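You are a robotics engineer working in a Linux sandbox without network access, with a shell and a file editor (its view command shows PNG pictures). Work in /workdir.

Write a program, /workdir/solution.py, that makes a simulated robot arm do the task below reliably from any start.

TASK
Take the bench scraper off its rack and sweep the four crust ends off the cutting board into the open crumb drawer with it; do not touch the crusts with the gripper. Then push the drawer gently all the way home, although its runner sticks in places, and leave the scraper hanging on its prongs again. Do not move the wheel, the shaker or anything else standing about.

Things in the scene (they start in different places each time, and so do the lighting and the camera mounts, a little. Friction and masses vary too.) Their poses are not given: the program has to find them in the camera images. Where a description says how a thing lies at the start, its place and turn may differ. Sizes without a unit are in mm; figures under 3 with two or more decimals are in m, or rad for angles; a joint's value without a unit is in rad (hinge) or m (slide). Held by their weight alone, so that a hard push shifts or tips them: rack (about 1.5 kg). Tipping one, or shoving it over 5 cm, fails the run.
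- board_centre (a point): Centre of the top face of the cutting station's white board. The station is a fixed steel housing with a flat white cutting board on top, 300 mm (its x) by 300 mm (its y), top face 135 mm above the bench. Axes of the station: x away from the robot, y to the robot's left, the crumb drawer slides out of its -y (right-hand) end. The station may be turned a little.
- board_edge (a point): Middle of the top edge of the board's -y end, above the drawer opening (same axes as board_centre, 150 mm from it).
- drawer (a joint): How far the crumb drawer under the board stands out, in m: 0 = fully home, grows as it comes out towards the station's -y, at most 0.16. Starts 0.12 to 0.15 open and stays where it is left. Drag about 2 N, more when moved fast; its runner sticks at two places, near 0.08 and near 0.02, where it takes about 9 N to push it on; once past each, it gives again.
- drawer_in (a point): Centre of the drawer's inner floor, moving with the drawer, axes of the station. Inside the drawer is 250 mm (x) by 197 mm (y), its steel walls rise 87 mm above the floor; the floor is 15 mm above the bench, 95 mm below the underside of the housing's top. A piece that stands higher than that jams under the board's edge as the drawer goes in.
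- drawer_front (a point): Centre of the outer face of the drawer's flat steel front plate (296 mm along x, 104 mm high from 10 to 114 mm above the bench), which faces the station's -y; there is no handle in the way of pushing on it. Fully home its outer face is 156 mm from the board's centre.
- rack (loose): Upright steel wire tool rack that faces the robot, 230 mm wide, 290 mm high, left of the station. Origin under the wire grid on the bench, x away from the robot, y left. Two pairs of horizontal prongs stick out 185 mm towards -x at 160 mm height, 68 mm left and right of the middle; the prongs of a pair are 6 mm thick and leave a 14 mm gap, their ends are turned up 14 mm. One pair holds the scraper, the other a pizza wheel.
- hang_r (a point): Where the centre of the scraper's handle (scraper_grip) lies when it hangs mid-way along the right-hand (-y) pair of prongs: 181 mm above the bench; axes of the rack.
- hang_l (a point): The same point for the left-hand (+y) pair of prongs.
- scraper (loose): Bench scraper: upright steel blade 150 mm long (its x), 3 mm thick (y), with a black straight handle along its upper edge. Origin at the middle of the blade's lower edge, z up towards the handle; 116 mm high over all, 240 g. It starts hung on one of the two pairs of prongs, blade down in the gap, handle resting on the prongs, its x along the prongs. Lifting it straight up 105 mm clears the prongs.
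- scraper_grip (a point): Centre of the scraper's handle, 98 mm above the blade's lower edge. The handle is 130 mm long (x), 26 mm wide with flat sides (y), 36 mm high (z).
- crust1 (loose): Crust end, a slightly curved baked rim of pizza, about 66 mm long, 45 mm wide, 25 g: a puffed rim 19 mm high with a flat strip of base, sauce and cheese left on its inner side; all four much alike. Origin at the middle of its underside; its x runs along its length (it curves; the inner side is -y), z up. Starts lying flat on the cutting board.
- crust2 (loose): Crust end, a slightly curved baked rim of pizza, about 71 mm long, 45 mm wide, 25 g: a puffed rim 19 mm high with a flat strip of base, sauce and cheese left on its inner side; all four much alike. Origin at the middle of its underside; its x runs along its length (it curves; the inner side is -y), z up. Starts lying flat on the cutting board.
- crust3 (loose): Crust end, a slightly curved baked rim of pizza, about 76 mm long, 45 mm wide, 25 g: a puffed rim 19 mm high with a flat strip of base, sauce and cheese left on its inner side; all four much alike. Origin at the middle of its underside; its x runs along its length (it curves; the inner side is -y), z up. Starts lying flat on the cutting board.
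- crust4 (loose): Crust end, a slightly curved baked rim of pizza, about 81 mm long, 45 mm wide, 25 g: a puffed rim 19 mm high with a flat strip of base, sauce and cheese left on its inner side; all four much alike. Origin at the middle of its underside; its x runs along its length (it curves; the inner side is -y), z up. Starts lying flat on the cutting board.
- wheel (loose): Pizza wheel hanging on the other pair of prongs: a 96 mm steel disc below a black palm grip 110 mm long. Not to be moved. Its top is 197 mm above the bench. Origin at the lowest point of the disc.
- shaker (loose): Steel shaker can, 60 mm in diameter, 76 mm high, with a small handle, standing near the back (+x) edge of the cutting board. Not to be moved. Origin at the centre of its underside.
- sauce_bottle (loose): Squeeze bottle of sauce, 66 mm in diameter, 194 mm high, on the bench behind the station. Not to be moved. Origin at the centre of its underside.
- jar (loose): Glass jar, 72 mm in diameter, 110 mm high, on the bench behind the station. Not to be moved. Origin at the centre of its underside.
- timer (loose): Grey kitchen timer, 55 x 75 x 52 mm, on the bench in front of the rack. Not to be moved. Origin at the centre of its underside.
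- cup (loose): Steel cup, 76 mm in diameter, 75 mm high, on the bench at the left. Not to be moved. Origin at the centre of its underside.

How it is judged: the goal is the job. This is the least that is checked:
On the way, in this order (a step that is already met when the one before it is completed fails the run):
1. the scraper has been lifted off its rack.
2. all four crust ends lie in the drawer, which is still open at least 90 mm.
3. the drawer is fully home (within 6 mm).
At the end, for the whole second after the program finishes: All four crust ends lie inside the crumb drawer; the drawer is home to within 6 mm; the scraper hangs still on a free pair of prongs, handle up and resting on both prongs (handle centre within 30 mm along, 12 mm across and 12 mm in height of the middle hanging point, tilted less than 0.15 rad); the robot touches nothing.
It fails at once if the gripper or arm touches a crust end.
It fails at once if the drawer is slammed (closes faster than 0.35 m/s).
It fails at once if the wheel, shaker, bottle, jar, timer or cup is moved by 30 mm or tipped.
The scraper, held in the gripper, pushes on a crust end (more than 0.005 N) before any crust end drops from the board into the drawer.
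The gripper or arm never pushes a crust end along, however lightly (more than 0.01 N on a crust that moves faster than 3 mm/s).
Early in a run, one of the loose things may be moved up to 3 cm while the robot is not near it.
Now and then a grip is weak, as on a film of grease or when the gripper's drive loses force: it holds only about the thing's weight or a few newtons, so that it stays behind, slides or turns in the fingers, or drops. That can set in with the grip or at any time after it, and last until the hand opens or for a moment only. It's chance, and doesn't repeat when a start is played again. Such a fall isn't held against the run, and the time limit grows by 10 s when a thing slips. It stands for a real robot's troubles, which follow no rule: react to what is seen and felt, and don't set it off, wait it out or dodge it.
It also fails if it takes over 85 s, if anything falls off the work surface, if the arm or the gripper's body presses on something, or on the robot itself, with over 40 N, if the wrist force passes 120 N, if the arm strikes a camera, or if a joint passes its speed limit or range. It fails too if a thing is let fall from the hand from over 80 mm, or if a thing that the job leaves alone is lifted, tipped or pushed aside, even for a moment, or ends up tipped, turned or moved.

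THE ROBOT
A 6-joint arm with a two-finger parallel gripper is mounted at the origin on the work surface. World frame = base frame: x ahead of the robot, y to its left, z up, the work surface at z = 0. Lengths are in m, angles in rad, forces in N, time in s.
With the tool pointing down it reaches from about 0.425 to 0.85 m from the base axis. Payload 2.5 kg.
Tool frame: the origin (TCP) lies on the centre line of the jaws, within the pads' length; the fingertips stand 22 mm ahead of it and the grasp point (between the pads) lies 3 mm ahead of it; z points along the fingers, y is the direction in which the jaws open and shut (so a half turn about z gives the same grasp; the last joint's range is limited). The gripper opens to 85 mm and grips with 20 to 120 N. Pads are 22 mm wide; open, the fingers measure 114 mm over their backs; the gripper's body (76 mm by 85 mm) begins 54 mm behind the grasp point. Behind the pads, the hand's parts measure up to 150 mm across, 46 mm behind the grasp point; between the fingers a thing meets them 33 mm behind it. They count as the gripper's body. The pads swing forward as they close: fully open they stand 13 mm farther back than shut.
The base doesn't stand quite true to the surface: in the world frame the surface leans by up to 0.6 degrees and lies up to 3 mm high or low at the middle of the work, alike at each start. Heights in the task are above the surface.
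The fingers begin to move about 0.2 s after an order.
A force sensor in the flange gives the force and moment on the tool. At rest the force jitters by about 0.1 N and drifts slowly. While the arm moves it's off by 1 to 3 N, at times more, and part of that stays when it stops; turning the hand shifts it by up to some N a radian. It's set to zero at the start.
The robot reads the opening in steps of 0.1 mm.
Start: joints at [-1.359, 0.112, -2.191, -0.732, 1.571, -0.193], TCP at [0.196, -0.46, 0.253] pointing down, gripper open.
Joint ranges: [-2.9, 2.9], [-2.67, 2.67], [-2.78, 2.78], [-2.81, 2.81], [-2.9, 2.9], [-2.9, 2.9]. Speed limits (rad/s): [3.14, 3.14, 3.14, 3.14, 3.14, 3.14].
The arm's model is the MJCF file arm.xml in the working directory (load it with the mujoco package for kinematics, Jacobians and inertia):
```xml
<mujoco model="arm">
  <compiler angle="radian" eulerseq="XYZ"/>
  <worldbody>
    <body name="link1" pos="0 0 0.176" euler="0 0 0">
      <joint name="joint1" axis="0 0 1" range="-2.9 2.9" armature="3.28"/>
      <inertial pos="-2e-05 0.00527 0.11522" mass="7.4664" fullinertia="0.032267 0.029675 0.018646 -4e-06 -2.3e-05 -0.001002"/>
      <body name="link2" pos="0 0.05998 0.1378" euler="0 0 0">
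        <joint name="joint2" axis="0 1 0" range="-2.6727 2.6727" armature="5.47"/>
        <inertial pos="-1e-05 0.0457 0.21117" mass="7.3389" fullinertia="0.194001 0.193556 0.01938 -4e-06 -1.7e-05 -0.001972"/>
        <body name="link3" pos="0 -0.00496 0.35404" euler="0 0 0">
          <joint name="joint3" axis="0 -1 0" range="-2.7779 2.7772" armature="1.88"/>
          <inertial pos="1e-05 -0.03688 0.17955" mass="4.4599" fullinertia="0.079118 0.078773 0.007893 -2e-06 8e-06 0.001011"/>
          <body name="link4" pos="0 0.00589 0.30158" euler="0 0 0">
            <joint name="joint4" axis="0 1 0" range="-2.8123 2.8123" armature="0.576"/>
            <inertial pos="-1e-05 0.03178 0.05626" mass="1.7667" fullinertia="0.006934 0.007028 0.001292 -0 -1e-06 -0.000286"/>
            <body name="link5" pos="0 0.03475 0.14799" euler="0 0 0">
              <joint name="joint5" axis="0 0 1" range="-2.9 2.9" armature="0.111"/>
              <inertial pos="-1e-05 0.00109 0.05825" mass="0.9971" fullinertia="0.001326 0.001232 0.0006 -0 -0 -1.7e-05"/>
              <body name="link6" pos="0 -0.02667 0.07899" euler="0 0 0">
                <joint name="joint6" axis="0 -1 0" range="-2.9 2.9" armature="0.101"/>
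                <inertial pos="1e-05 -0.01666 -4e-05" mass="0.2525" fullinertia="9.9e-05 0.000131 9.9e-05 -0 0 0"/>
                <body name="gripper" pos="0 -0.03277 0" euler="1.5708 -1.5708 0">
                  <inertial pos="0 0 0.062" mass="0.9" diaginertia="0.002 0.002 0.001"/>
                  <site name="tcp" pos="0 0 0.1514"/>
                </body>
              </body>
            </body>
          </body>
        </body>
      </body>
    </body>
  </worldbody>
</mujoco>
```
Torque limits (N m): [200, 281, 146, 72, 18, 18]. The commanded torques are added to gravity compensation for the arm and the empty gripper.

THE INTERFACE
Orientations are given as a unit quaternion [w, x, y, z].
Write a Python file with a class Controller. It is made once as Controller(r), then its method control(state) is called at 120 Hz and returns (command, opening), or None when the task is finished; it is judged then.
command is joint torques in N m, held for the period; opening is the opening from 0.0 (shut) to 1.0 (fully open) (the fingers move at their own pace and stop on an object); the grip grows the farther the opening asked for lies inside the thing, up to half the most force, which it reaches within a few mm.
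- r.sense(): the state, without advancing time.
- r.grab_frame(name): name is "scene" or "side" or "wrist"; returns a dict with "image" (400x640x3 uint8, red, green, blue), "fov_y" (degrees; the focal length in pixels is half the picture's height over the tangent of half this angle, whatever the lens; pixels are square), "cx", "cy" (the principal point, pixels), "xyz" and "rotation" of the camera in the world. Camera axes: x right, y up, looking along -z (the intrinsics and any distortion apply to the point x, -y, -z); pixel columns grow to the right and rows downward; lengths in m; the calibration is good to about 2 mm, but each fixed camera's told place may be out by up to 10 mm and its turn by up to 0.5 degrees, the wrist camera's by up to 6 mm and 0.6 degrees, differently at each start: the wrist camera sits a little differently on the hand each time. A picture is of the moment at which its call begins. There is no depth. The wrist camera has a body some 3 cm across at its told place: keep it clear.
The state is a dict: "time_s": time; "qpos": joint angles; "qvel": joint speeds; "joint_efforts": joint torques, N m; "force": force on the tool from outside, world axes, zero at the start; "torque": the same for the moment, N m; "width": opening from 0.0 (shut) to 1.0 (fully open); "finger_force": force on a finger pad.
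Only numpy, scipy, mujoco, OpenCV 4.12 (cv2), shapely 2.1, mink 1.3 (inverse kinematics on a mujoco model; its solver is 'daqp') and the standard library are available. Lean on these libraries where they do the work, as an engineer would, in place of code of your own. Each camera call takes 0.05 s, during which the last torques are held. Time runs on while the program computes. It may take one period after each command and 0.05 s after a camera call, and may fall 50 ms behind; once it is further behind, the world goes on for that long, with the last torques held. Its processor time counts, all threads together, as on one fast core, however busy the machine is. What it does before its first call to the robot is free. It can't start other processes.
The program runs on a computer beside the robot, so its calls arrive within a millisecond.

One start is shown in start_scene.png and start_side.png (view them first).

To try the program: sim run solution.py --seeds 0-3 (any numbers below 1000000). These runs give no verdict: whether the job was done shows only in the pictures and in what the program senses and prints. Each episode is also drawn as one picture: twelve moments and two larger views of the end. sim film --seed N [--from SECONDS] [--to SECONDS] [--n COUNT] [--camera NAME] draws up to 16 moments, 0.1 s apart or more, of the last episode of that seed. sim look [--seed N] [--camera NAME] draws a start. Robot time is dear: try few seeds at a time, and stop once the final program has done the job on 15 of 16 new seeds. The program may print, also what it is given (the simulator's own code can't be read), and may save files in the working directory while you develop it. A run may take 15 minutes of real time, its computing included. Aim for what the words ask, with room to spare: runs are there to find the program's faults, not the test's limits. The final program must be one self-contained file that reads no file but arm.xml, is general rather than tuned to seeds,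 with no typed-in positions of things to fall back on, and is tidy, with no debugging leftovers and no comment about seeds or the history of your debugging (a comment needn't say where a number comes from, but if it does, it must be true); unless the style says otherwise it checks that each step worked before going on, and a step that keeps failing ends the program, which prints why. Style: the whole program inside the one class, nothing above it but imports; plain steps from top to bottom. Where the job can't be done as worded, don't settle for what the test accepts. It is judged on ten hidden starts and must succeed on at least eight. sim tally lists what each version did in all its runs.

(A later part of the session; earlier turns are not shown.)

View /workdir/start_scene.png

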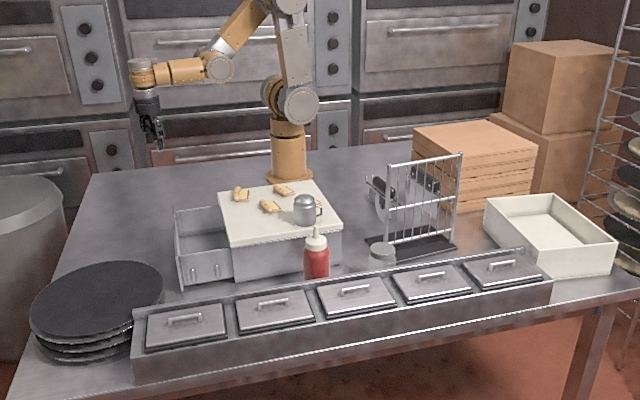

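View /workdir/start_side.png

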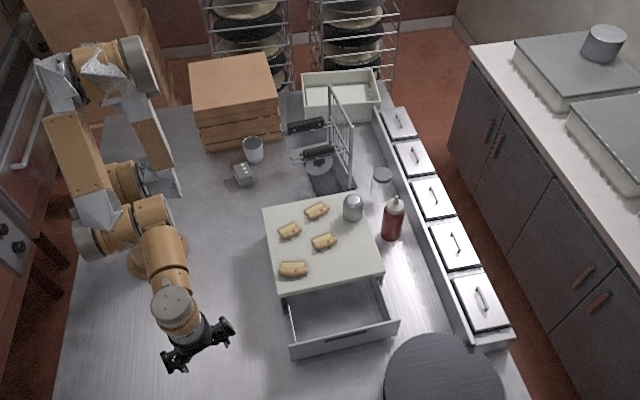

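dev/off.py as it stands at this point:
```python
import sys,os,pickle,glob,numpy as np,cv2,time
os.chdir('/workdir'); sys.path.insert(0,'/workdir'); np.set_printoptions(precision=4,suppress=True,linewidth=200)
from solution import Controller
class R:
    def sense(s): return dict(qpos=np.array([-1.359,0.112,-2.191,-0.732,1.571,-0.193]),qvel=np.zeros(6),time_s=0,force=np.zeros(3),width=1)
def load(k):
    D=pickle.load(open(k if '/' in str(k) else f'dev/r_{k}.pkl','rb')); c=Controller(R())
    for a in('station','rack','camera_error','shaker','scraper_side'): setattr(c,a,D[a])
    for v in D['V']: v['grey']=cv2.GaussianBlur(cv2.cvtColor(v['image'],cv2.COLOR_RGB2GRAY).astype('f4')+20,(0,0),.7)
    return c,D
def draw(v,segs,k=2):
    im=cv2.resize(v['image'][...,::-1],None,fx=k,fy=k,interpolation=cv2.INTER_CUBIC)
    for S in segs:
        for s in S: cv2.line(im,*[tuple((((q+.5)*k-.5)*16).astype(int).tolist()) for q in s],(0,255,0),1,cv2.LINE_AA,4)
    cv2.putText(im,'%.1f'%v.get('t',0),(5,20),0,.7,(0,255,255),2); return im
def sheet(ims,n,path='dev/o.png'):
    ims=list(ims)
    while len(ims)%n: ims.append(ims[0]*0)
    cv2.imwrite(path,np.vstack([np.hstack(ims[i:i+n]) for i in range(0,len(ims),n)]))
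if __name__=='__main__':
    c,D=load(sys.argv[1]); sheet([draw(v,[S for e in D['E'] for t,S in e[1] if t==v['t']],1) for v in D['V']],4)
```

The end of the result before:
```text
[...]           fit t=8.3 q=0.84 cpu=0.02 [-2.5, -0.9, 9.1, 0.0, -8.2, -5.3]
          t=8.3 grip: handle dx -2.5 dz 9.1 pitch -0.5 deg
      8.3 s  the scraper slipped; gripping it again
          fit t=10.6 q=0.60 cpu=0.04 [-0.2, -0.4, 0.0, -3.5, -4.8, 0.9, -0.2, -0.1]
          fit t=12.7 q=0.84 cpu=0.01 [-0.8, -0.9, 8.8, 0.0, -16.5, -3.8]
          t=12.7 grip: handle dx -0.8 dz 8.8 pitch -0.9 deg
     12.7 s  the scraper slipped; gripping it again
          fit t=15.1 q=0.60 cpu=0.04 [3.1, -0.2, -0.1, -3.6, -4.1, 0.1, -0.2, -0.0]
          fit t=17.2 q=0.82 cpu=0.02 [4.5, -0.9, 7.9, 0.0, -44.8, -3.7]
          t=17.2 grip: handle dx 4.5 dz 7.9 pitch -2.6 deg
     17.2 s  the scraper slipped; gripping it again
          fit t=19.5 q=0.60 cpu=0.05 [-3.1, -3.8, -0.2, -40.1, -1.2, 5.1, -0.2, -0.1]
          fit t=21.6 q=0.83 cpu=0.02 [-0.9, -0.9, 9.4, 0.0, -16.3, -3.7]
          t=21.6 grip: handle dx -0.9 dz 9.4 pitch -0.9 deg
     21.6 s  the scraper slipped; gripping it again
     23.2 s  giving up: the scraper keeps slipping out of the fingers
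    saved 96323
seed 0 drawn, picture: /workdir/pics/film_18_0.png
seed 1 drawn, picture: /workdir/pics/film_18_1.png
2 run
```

```bash
cd /workdir; cat > dev/t8.py <<'E'
from off import *
ims=[]
for k in sys.argv[1:]:
    c,D=load(k); L=D['L']
    for e in D['E']:
        if len(e[2])==6 and e[0]>5:
            v=[v for v in D['V'] if v['t']==e[1][0][0]][0]; ims.append(draw(v,[e[1][0][1]],3)[250:1000,700:1300])
    for l in L[(L[:,0]>6.5)&(L[:,0]<10)][::8]: print(l[0].round(2),l[13:16].round(1),(l[19]*85).round(1),l[20].round(1),(l[21:24]*1e3).round(1),((l[24:27]-l[21:24])*1e3).round(1))
sheet(ims,4)
E
python dev/t8.py 472 96323
```

View /workdir/dev/o.png

```text
6.51 [-11.5  -4.5  -0.6] 76.2 0.0 [526.4 350.3 269.6] [-1.9 -0.3  1.1]
6.58 [-9.8 -4.4 -1.3] 67.1 0.0 [541.8 352.6 257.2] [-2.  -0.8  1. ]
6.64 [-8.3 -4.4 -1.6] 57.6 0.0 [555.5 354.7 246.3] [-1.8 -0.8  0.9]
6.71 [-7.7 -3.8 -1.4] 55.3 0.0 [565.1 356.1 238.6] [-1.1 -0.3  1.2]
6.78 [-8.6 -4.3 -2. ] 55.2 0.0 [569.8 356.8 234.9] [-0.6 -0.1  0.7]
6.84 [-9.5 -4.1 -1.4] 55.2 0.0 [570.6 356.9 234.2] [-0.1  0.2  0.8]
6.91 [-10.2  -3.7   1.2] 55.2 0.0 [570.6 357.  232.8] [0.7 0.5 2. ]
6.98 [-8.7 -4.   1.9] 55.2 0.0 [570.7 357.  225.5] [1.1 0.1 1.9]
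7.04 [-9.5 -4.3 -0.6] 55.2 0.0 [570.8 357.  212.8] [-0.1 -0.1  0.1]
7.11 [-9.5 -3.6 -1. ] 55.2 0.0 [571.  357.  198.8] [ 0.1 -0.1  1.1]
7.18 [-9.4 -3.6 -2.2] 55.2 0.0 [571.1 357.  188.4] [ 0.3 -0.1  1.2]
7.24 [-8.9 -4.  -3.1] 55.2 0.0 [571.1 357.  184.4] [ 0.2 -0.   0.8]
7.31 [-8.7 -4.4  0.2] 55.2 0.0 [571.1 357.  184.2] [1.  0.4 2.4]
7.38 [-8.5 -4.  -1.3] 55.2 0.0 [571.1 357.  184.2] [ 0.1  0.  -0.1]
7.44 [-9.6 -4.2 -2.3] 55.2 0.0 [571.1 357.  184.2] [-0.4 -0.3 -1.2]
7.51 [-8.9 -3.4 -0.2] 52.8 0.0 [571.1 357.  184.2] [0.3 0.1 0.4]
7.58 [-9.1 -3.9 -2. ] 43.3 0.0 [571.1 357.  184.2] [-0.2 -0.2 -0.8]
7.64 [-8.8 -3.8 -1.1] 33.3 0.0 [571.1 357.  184.2] [ 0.  -0.1 -0.3]
7.71 [-8.6 -3.3 -1.2] 25.2 59.5 [571.1 357.  184.2] [0.2 0.2 0.1]
7.78 [-9.6 -3.5  0.8] 25.2 60.1 [571.1 357.  184.2] [0.1 0.3 0.1]
7.84 [-9.5 -3.8  1.2] 25.2 60.1 [571.1 357.  184.2] [0.1 0.3 0.1]
7.91 [-9.4 -3.7  0.8] 25.2 60.1 [571.1 357.  184.4] [ 0.1  0.3 -0.1]
7.98 [-9.6 -3.6 -6. ] 25.2 59.5 [571.1 357.  187.5] [-0.8 -0.3 -2.5]
8.04 [-9.6 -3.9 -5. ] 25.2 59.5 [571.  357.  194.2] [-0.4 -0.2 -1.4]
8.11 [-8.4 -3.9  0.1] 25.2 59.5 [570.9 357.  200.9] [0.9 0.5 1.4]
8.18 [-9.5 -3.8 -3. ] 25.2 59.5 [570.9 357.  204. ] [-0.5 -0.1 -1.5]
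8.24 [-9.6 -4.3 -4.7] 25.2 59.5 [570.9 357.  204.2] [-1.  -0.4 -2.5]
8.31 [-9.2 -4.1 -1.7] 25.2 59.5 [570.9 357.  204.2] [0.4 0.2 0.9]
8.43 [-9.8 -4.6 -3.9] 25.2 59.5 [571.1 357.  203.5] [-0.5 -0.2 -0. ]
8.49 [-8.8 -3.4 -0.6] 25.2 59.5 [571.9 357.  200.3] [-0.2  0.3  1.8]
8.56 [-9.  -4.5 -4.7] 25.2 59.5 [572.7 357.1 197.1] [-1.  -0.7 -1.1]
8.62 [-9.8 -5.4 -5.2] 25.2 59.5 [572.9 357.1 196.4] [-0.7 -0.5 -0.5]
8.69 [-8.7 -3.4 -0.3] 25.2 59.5 [572.9 357.1 196.4] [0.8 0.6 2.7]
8.76 [-8.7 -4.3 -4.2] 25.2 59.5 [572.9 357.1 196. ] [-0.2 -0.4 -0.7]
8.82 [-9.6 -4.1 -4.4] 25.2 59.5 [572.9 357.1 195.2] [-0.  -0.2 -0.3]
8.89 [-8.9 -3.8 -1.3] 25.2 59.5 [572.9 357.1 194.4] [1.  0.4 1.9]
8.96 [-9.4 -5.  -4. ] 25.2 59.5 [572.9 357.1 193.6] [ 0.1 -0.2 -0.3]
9.02 [-9.5 -4.5 -3.4] 25.2 59.5 [572.9 357.1 192.8] [ 0.  0. -0.]
9.09 [-9.3 -4.1 -1.5] 25.2 59.5 [572.9 357.1 192. ] [0.6 0.3 1.3]
9.16 [-9.  -4.  -3.7] 25.2 59.5 [573.  357.1 191.2] [-0.2 -0.1 -0.4]
9.22 [-9.5 -4.5 -3.3] 25.2 59.5 [573.  357.1 190.4] [-0.1 -0.  -0.1]
9.29 [-8.4 -4.1 -2.2] 25.2 59.5 [573.  357.1 189.6] [0.4 0.2 0.8]
9.36 [-9.  -3.6 -3.8] 25.2 59.5 [573.  357.1 188.8] [-0.2 -0.1 -0.3]
9.43 [-9.3 -4.1 -3. ] 25.2 59.5 [573.  357.1 188. ] [-0. -0.  0.]
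9.49 [-9.1 -4.1 -2.5] 25.2 59.5 [573.  357.1 187.2] [0.2 0.1 0.6]
9.56 [-9.2 -4.  -3.4] 25.2 59.5 [573.  357.1 186.4] [-0.2 -0.1 -0.3]
9.62 [-8.9 -4.  -2.4] 25.2 59.5 [573.  357.1 185.6] [-0.  -0.   0.1]
9.69 [-8.8 -4.1 -2.4] 25.2 59.5 [573.  357.1 184.8] [0.2 0.1 0.5]
9.76 [-9.2 -4.3 -1. ] 25.2 60.1 [573.  357.1 184.4] [ 0.1  0.1 -0. ]
9.82 [-8.8 -4.1 -2.7] 25.2 59.8 [573.  357.1 184.4] [0.1 0.2 0.2]
9.89 [-9.4 -4.3 -2.3] 25.2 59.8 [573.  357.1 184.4] [0.1 0.1 0.1]
9.96 [-9.2 -4.7 -0.9] 27.7 0.0 [573.  357.1 184.4] [0.  0.1 0.1]
6.51 [2.  5.8 0.4] 68.3 0.0 [524.  147.  258.1] [-2.5 -0.4  0.7]
6.58 [1.4 6.7 1.1] 58.8 0.0 [538.  148.2 247.1] [-1.9 -0.2  1.3]
6.64 [2.3 6.2 0.2] 55.3 0.0 [548.  149.1 239.2] [-1.3 -0.1  1.1]
6.71 [1.5 5.8 0.7] 55.2 0.0 [552.8 149.6 235.5] [-0.7  0.   0.7]
6.78 [1.5 6.1 1.1] 55.2 0.0 [553.6 149.6 234.8] [-0.   0.2  0.8]
6.84 [0.7 6.5 2. ] 55.2 0.0 [553.7 149.6 233.4] [0.6 0.3 1.5]
6.91 [1.4 5.9 3.2] 55.2 0.0 [553.7 149.7 226.1] [1.1 0.  1.7]
6.98 [0.5 6.7 1.1] 55.2 0.0 [553.9 149.7 213.4] [-0.1 -0.1  0.4]
7.04 [2.1 6.5 0.5] 55.2 0.0 [554.  149.7 199.3] [ 0.2 -0.2  1.3]
7.11 [ 1.3  7.3 -0.2] 55.2 0.0 [554.1 149.8 189. ] [ 0.2 -0.3  1. ]
7.18 [ 1.4  6.4 -0.4] 55.2 0.0 [554.2 149.8 185. ] [ 0.5 -0.2  1.1]
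7.24 [1.7 6.2 2.1] 55.2 0.0 [554.2 149.8 184.8] [ 1. -0.  2.]
7.31 [1.1 6.1 0.7] 55.2 0.0 [554.2 149.8 184.8] [-0.1 -0.2 -0.4]
7.38 [1.4 6.2 1.2] 55.2 0.0 [554.2 149.8 184.8] [-0.1 -0.2 -0.4]
7.44 [1.2 6.2 1.3] 52.8 0.0 [554.2 149.8 184.8] [ 0.1 -0.2 -0. ]
7.51 [1.1 6.  0.9] 43.3 0.0 [554.2 149.8 184.8] [-0.1 -0.2 -0.5]
7.58 [1.7 6.1 1.2] 33.3 0.0 [554.2 149.8 184.8] [ 0.1 -0.2 -0.2]
7.64 [2.1 5.9 0.6] 25.2 59.3 [554.2 149.8 184.8] [ 0.1 -0.3 -0.1]
7.71 [2.4 5.9 1.1] 25.2 59.6 [554.2 149.8 184.8] [ 0.1 -0.2 -0.1]
7.78 [2.3 5.6 1.5] 25.2 59.6 [554.2 149.8 184.8] [ 0.1 -0.2 -0.2]
7.84 [2.3 5.8 1.1] 25.2 59.6 [554.2 149.8 185. ] [ 0.  -0.1 -0.3]
7.91 [ 1.   5.7 -4.3] 25.2 59.1 [554.2 149.8 188. ] [-1.1 -0.1 -2.3]
7.98 [ 2.   6.7 -0.8] 25.2 59.1 [554.1 149.7 194.8] [ 0.   0.2 -0.4]
8.04 [1.5 6.  0.6] 25.2 59.2 [554.  149.7 201.5] [0.6 0.2 0.4]
8.11 [ 1.4  6.2 -1.3] 25.2 59.2 [554.  149.7 204.6] [-0.6  0.2 -1.2]
8.18 [ 1.9  6.5 -1.7] 25.2 59.2 [554.  149.7 204.8] [-0.5  0.1 -1.2]
8.24 [ 1.2  6.5 -1.3] 25.2 59.2 [554.  149.7 204.8] [-0.1  0.2 -0. ]
8.36 [ 1.1  5.5 -1.3] 25.2 59.2 [554.1 149.7 204.1] [-0.3  0.1  0.4]
8.43 [1.7 6.1 1.7] 25.2 59.2 [554.6 149.7 199.7] [0.  0.4 1.8]
8.49 [ 1.9  6.3 -2.5] 25.2 59.2 [555.5 149.7 192.2] [-1.   0.1 -0.1]
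8.56 [ 1.4  6.3 -1.9] 25.2 59.2 [556.3 149.7 185.3] [-0.7  0.2  0.3]
8.62 [-1.3  5.9 10.7] 25.2 60.9 [556.7 149.7 182. ] [1.1 0.2 2.6]
8.69 [-3.5  5.2 15.3] 25.2 61.3 [556.7 149.7 181.7] [1.5 0.3 2.9]
8.76 [-5.3  5.7 24.2] 25.2 62.4 [556.7 149.7 181.7] [2.  0.3 2.8]
8.82 [-8.5  5.  35.6] 25.2 64.2 [556.7 149.7 181.4] [2.4 0.3 3.1]
8.89 [-3.8  5.7 35. ] 25.2 63.9 [556.7 149.7 181.4] [2.4 0.3 3.1]
8.96 [-2.7  6.3 38.4] 25.2 64.3 [556.7 149.7 181.4] [2.4 0.3 3.1]
9.02 [ 6.2  6.8 13.5] 26.6 0.0 [556.7 149.7 181.4] [2.  0.2 2.4]
9.09 [-1.9  5.6 -7.8] 36.0 0.0 [556.7 149.7 181.4] [-6.2 -0.7 -9.3]
9.16 [2.9 6.3 4.6] 45.8 0.0 [556.7 149.7 181.4] [-1.3 -0.2 -2. ]
9.22 [2.3 6.6 0.4] 54.6 0.0 [556.7 149.7 181.4] [-1.8 -0.2 -2.6]
9.29 [ 1.2  7.2 -0.4] 55.2 0.0 [556.7 149.7 181.4] [-2.  -0.3 -3.1]
9.36 [2.  6.1 2.3] 55.2 0.0 [556.7 149.7 181.4] [-0.1 -0.  -0.1]
9.43 [ 1.   6.3 -0.8] 55.2 0.0 [556.7 149.7 181.5] [-1.  -0.2 -1.7]
9.49 [ 1.4  6.6 -2.3] 55.2 0.0 [556.7 149.7 184.7] [-0.3 -0.2 -1.4]
9.56 [2.2 6.6 0.3] 55.2 0.0 [556.7 149.7 194.3] [ 0.7 -0.1 -0.1]
9.62 [1.5 5.5 1. ] 56.6 0.0 [556.7 149.7 208.2] [ 0.6  0.  -0.6]
9.69 [2.4 6.6 2. ] 65.7 0.0 [556.7 149.7 221.3] [ 0.5  0.1 -0.8]
9.76 [1.6 6.1 2.5] 75.0 0.0 [556.7 149.7 229.4] [ 0.3  0.1 -0.7]
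9.82 [1.4 6.2 0.9] 83.6 0.0 [556.7 149.7 231.4] [-0.4 -0.  -1.4]
9.89 [ 2.3  6.  -1.5] 84.9 0.0 [556.2 149.7 231.8] [-0.3 -0.2 -1.6]
9.96 [3.3 6.1 0.1] 84.9 0.0 [552.2 149.4 235. ] [ 1.7 -0.2  0.7]
```

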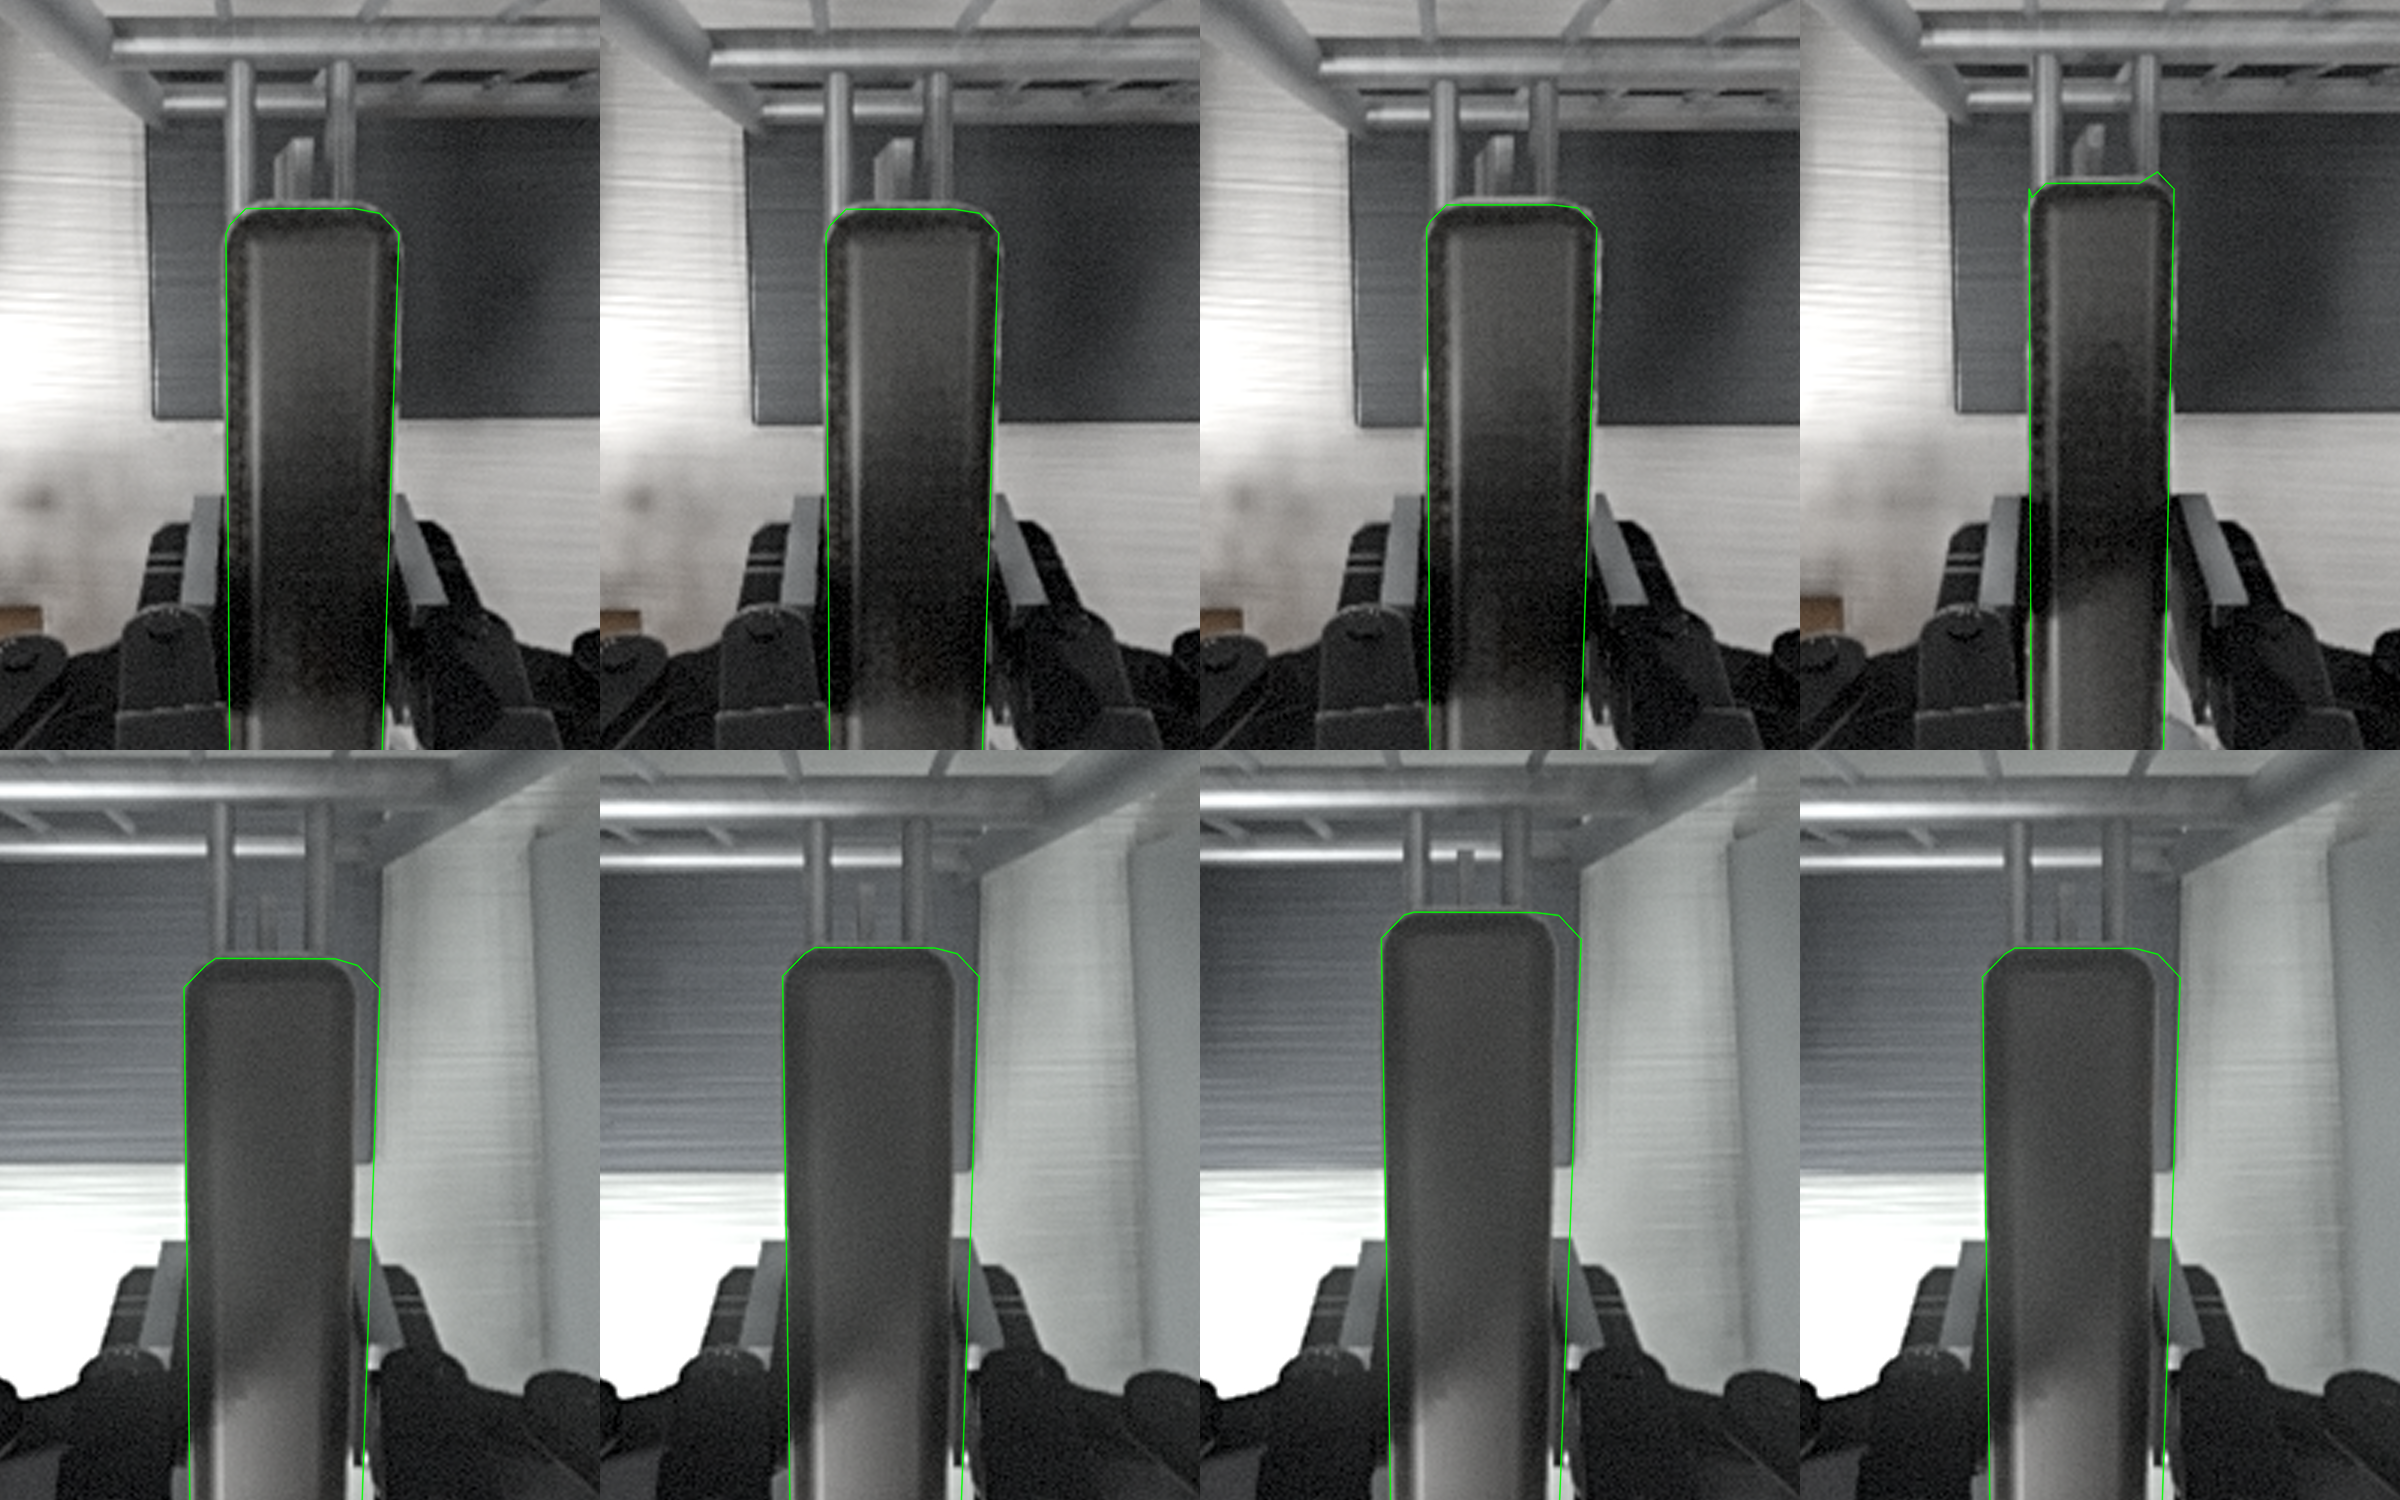

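```bash
cd /workdir; cat > dev/t9.py <<'E'
from off import *
import mujoco
from scipy.signal import savgol_filter, lfilter
c,D=load(472); L=D['L']
for l in L[(L[:,0]>23.1)&(L[:,0]<24.6)][::8]: print(l[0].round(2),l[13:16].round(1),(l[19]*85).round(1),l[20].round(1),(l[21:24]*1e3).round(1))
m=c.model; d=c.data
R_={}
for p in glob.glob('dev/p2_*.pkl')[:1]+glob.glob('dev/p1_*.pkl'):
    L,F=pickle.load(open(p,'rb')); q=L[:,19:25]; v=L[:,25:31]; tau=L[:,31:37]
    a=np.gradient(v,axis=0)*120; ID=[]
    for i in range(len(L)):
        d.qpos[:]=q[i]; d.qvel[:]=v[i]; d.qacc[:]=a[i]; mujoco.mj_inverse(m,d); ID.append(d.qfrc_inverse.copy())
    ID=np.array(ID); sm=lambda x:savgol_filter(x,7,2,axis=0)
    print('vel noise',(v-sm(v)).std(0))
    dq=np.gradient(q,axis=0)*120
    print('vel lag',[ [round(np.std((v[5:-5,j]-np.roll(dq[:,j],k)[5:-5])[abs(v[5:-5,j])>.05]),4) for k in range(-1,4)] for j in (0,1)])
    for j in range(6):
        out=[]
        for k in range(0,6):
            ok=abs(v[:,j])>.02; A=np.c_[sm(ID)[:,j],np.sign(v[:,j]),v[:,j],np.ones(len(v))][ok]; y=np.roll(sm(tau)[:,j],k)[ok]
            x,*_=np.linalg.lstsq(A,y,rcond=None); out.append((np.std(A@x-y).round(3),k,x.round(2)))
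        print(j,min(out,key=lambda o:o[0]),[float(o[0]) for o in out])
E
python dev/t9.py
```

```text
23.11 [-9.4 -4.3 -1.9] 42.1 0.0 [569.7 358.  187.7]
23.18 [-9.6 -3.9 -1.1] 32.1 0.0 [569.7 358.  187.7]
23.24 [-9.3 -3.9 -1.5] 25.2 59.4 [569.7 358.  187.7]
23.31 [-9.2 -3.8  0.7] 25.2 59.8 [569.7 358.  187.7]
23.38 [-9.6 -3.9  0.8] 25.2 59.8 [569.7 358.  187.7]
23.44 [-8.6 -3.2 -0.6] 25.2 59.8 [569.7 358.  188. ]
23.51 [-9.8 -4.1 -5.7] 25.7 16.4 [569.7 358.  191.6]
23.58 [-8.6 -4.4 -2. ] 25.7 9.2 [569.6 358.  198.6]
23.64 [-8.9 -3.9  0.6] 25.7 7.0 [569.5 358.  205.1]
23.71 [-9.5 -3.8 -1.2] 25.7 7.2 [569.5 358.  207.6]
23.78 [-9.2 -3.8 -2.4] 25.6 8.9 [569.5 358.  207.7]
23.84 [-8.8 -4.3 -1.5] 25.6 9.8 [569.5 358.  207.7]
23.96 [-6.9 -3.6 -3.9] 25.6 9.8 [569.  357.9 208.8]
24.02 [-8.6 -4.1 -3.7] 25.6 9.8 [566.9 357.8 213.5]
24.09 [-9.8 -3.3 -1.1] 25.2 9.7 [564.4 357.6 219. ]
24.16 [-9.9 -3.7 -0.3] 24.1 9.7 [563.3 357.6 221.5]
24.22 [-7.7 -4.1 -1.9] 23.9 9.7 [563.3 357.6 221.6]
24.29 [-8.9 -4.4 -2.5] 22.7 9.8 [563.3 357.6 221.6]
24.36 [-9.9 -2.4  3.8] 13.3 5.6 [563.3 357.6 221.2]
24.42 [-9.2 -3.5  8.2] 2.6 21.3 [563.3 357.6 221.2]
24.49 [-8.7 -2.5  7.6] 0.3 16.7 [563.3 357.6 221.2]
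24.56 [-11.2   0.1  12.3] 2.6 6.8 [563.3 357.6 221.2]
vel noise [0.0016 0.0017 0.0017 0.0015 0.0016 0.0016]
vel lag [[np.float64(0.0133), np.float64(0.003), np.float64(0.0128), np.float64(0.0254), np.float64(0.038)], [np.float64(0.0101), np.float64(0.0046), np.float64(0.0107), np.float64(0.0195), np.float64(0.0285)]]
0 (np.float64(0.234), 1, array([0.99, 1.35, 2.73, 1.35])) [0.343, 0.234, 0.335, 0.493, 0.67, 0.838]
1 (np.float64(0.495), 1, array([ 0.98,  5.35,  4.7 , -0.01])) [0.65, 0.495, 0.665, 0.885, 1.11, 1.31]
2 (np.float64(0.24), 1, array([ 0.98,  2.33,  1.8 , -0.02])) [0.282, 0.24, 0.298, 0.389, 0.5, 0.615]
3 (np.float64(0.075), 1, array([0.98, 1.58, 1.08, 0.  ])) [0.087, 0.075, 0.091, 0.12, 0.159, 0.202]
4 (np.float64(0.007), 1, array([0.95, 0.34, 0.21, 0.  ])) [0.011, 0.007, 0.011, 0.017, 0.026, 0.037]
5 (np.float64(0.005), 1, array([0.99, 0.35, 0.18, 0.  ])) [0.009, 0.005, 0.012, 0.023, 0.036, 0.05]
vel noise [0.0016 0.0016 0.0017 0.0015 0.0016 0.0015]
vel lag [[np.float64(0.0116), np.float64(0.0029), np.float64(0.0112), np.float64(0.022), np.float64(0.0329)], [np.float64(0.0085), np.float64(0.0042), np.float64(0.009), np.float64(0.0161), np.float64(0.0235)]]
0 (np.float64(0.229), 1, array([ 0.99,  2.71,  2.77, -0.04])) [0.337, 0.229, 0.286, 0.364, 0.458, 0.555]
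1 (np.float64(0.485), 1, array([ 0.99,  5.51,  4.17, -0.01])) [0.598, 0.485, 0.675, 0.949, 1.278, 1.617]
2 (np.float64(0.278), 1, array([ 0.98,  2.35,  1.8 , -0.04])) [0.318, 0.278, 0.343, 0.445, 0.569, 0.696]
3 (np.float64(0.093), 1, array([ 0.99,  1.58,  1.08, -0.  ])) [0.105, 0.093, 0.111, 0.146, 0.192, 0.244]
4 (np.float64(0.008), 1, array([ 0.96,  0.34,  0.22, -0.  ])) [0.012, 0.008, 0.011, 0.017, 0.025, 0.035]
5 (np.float64(0.005), 1, array([ 1.  ,  0.35,  0.18, -0.  ])) [0.009, 0.005, 0.009, 0.017, 0.027, 0.038]
```

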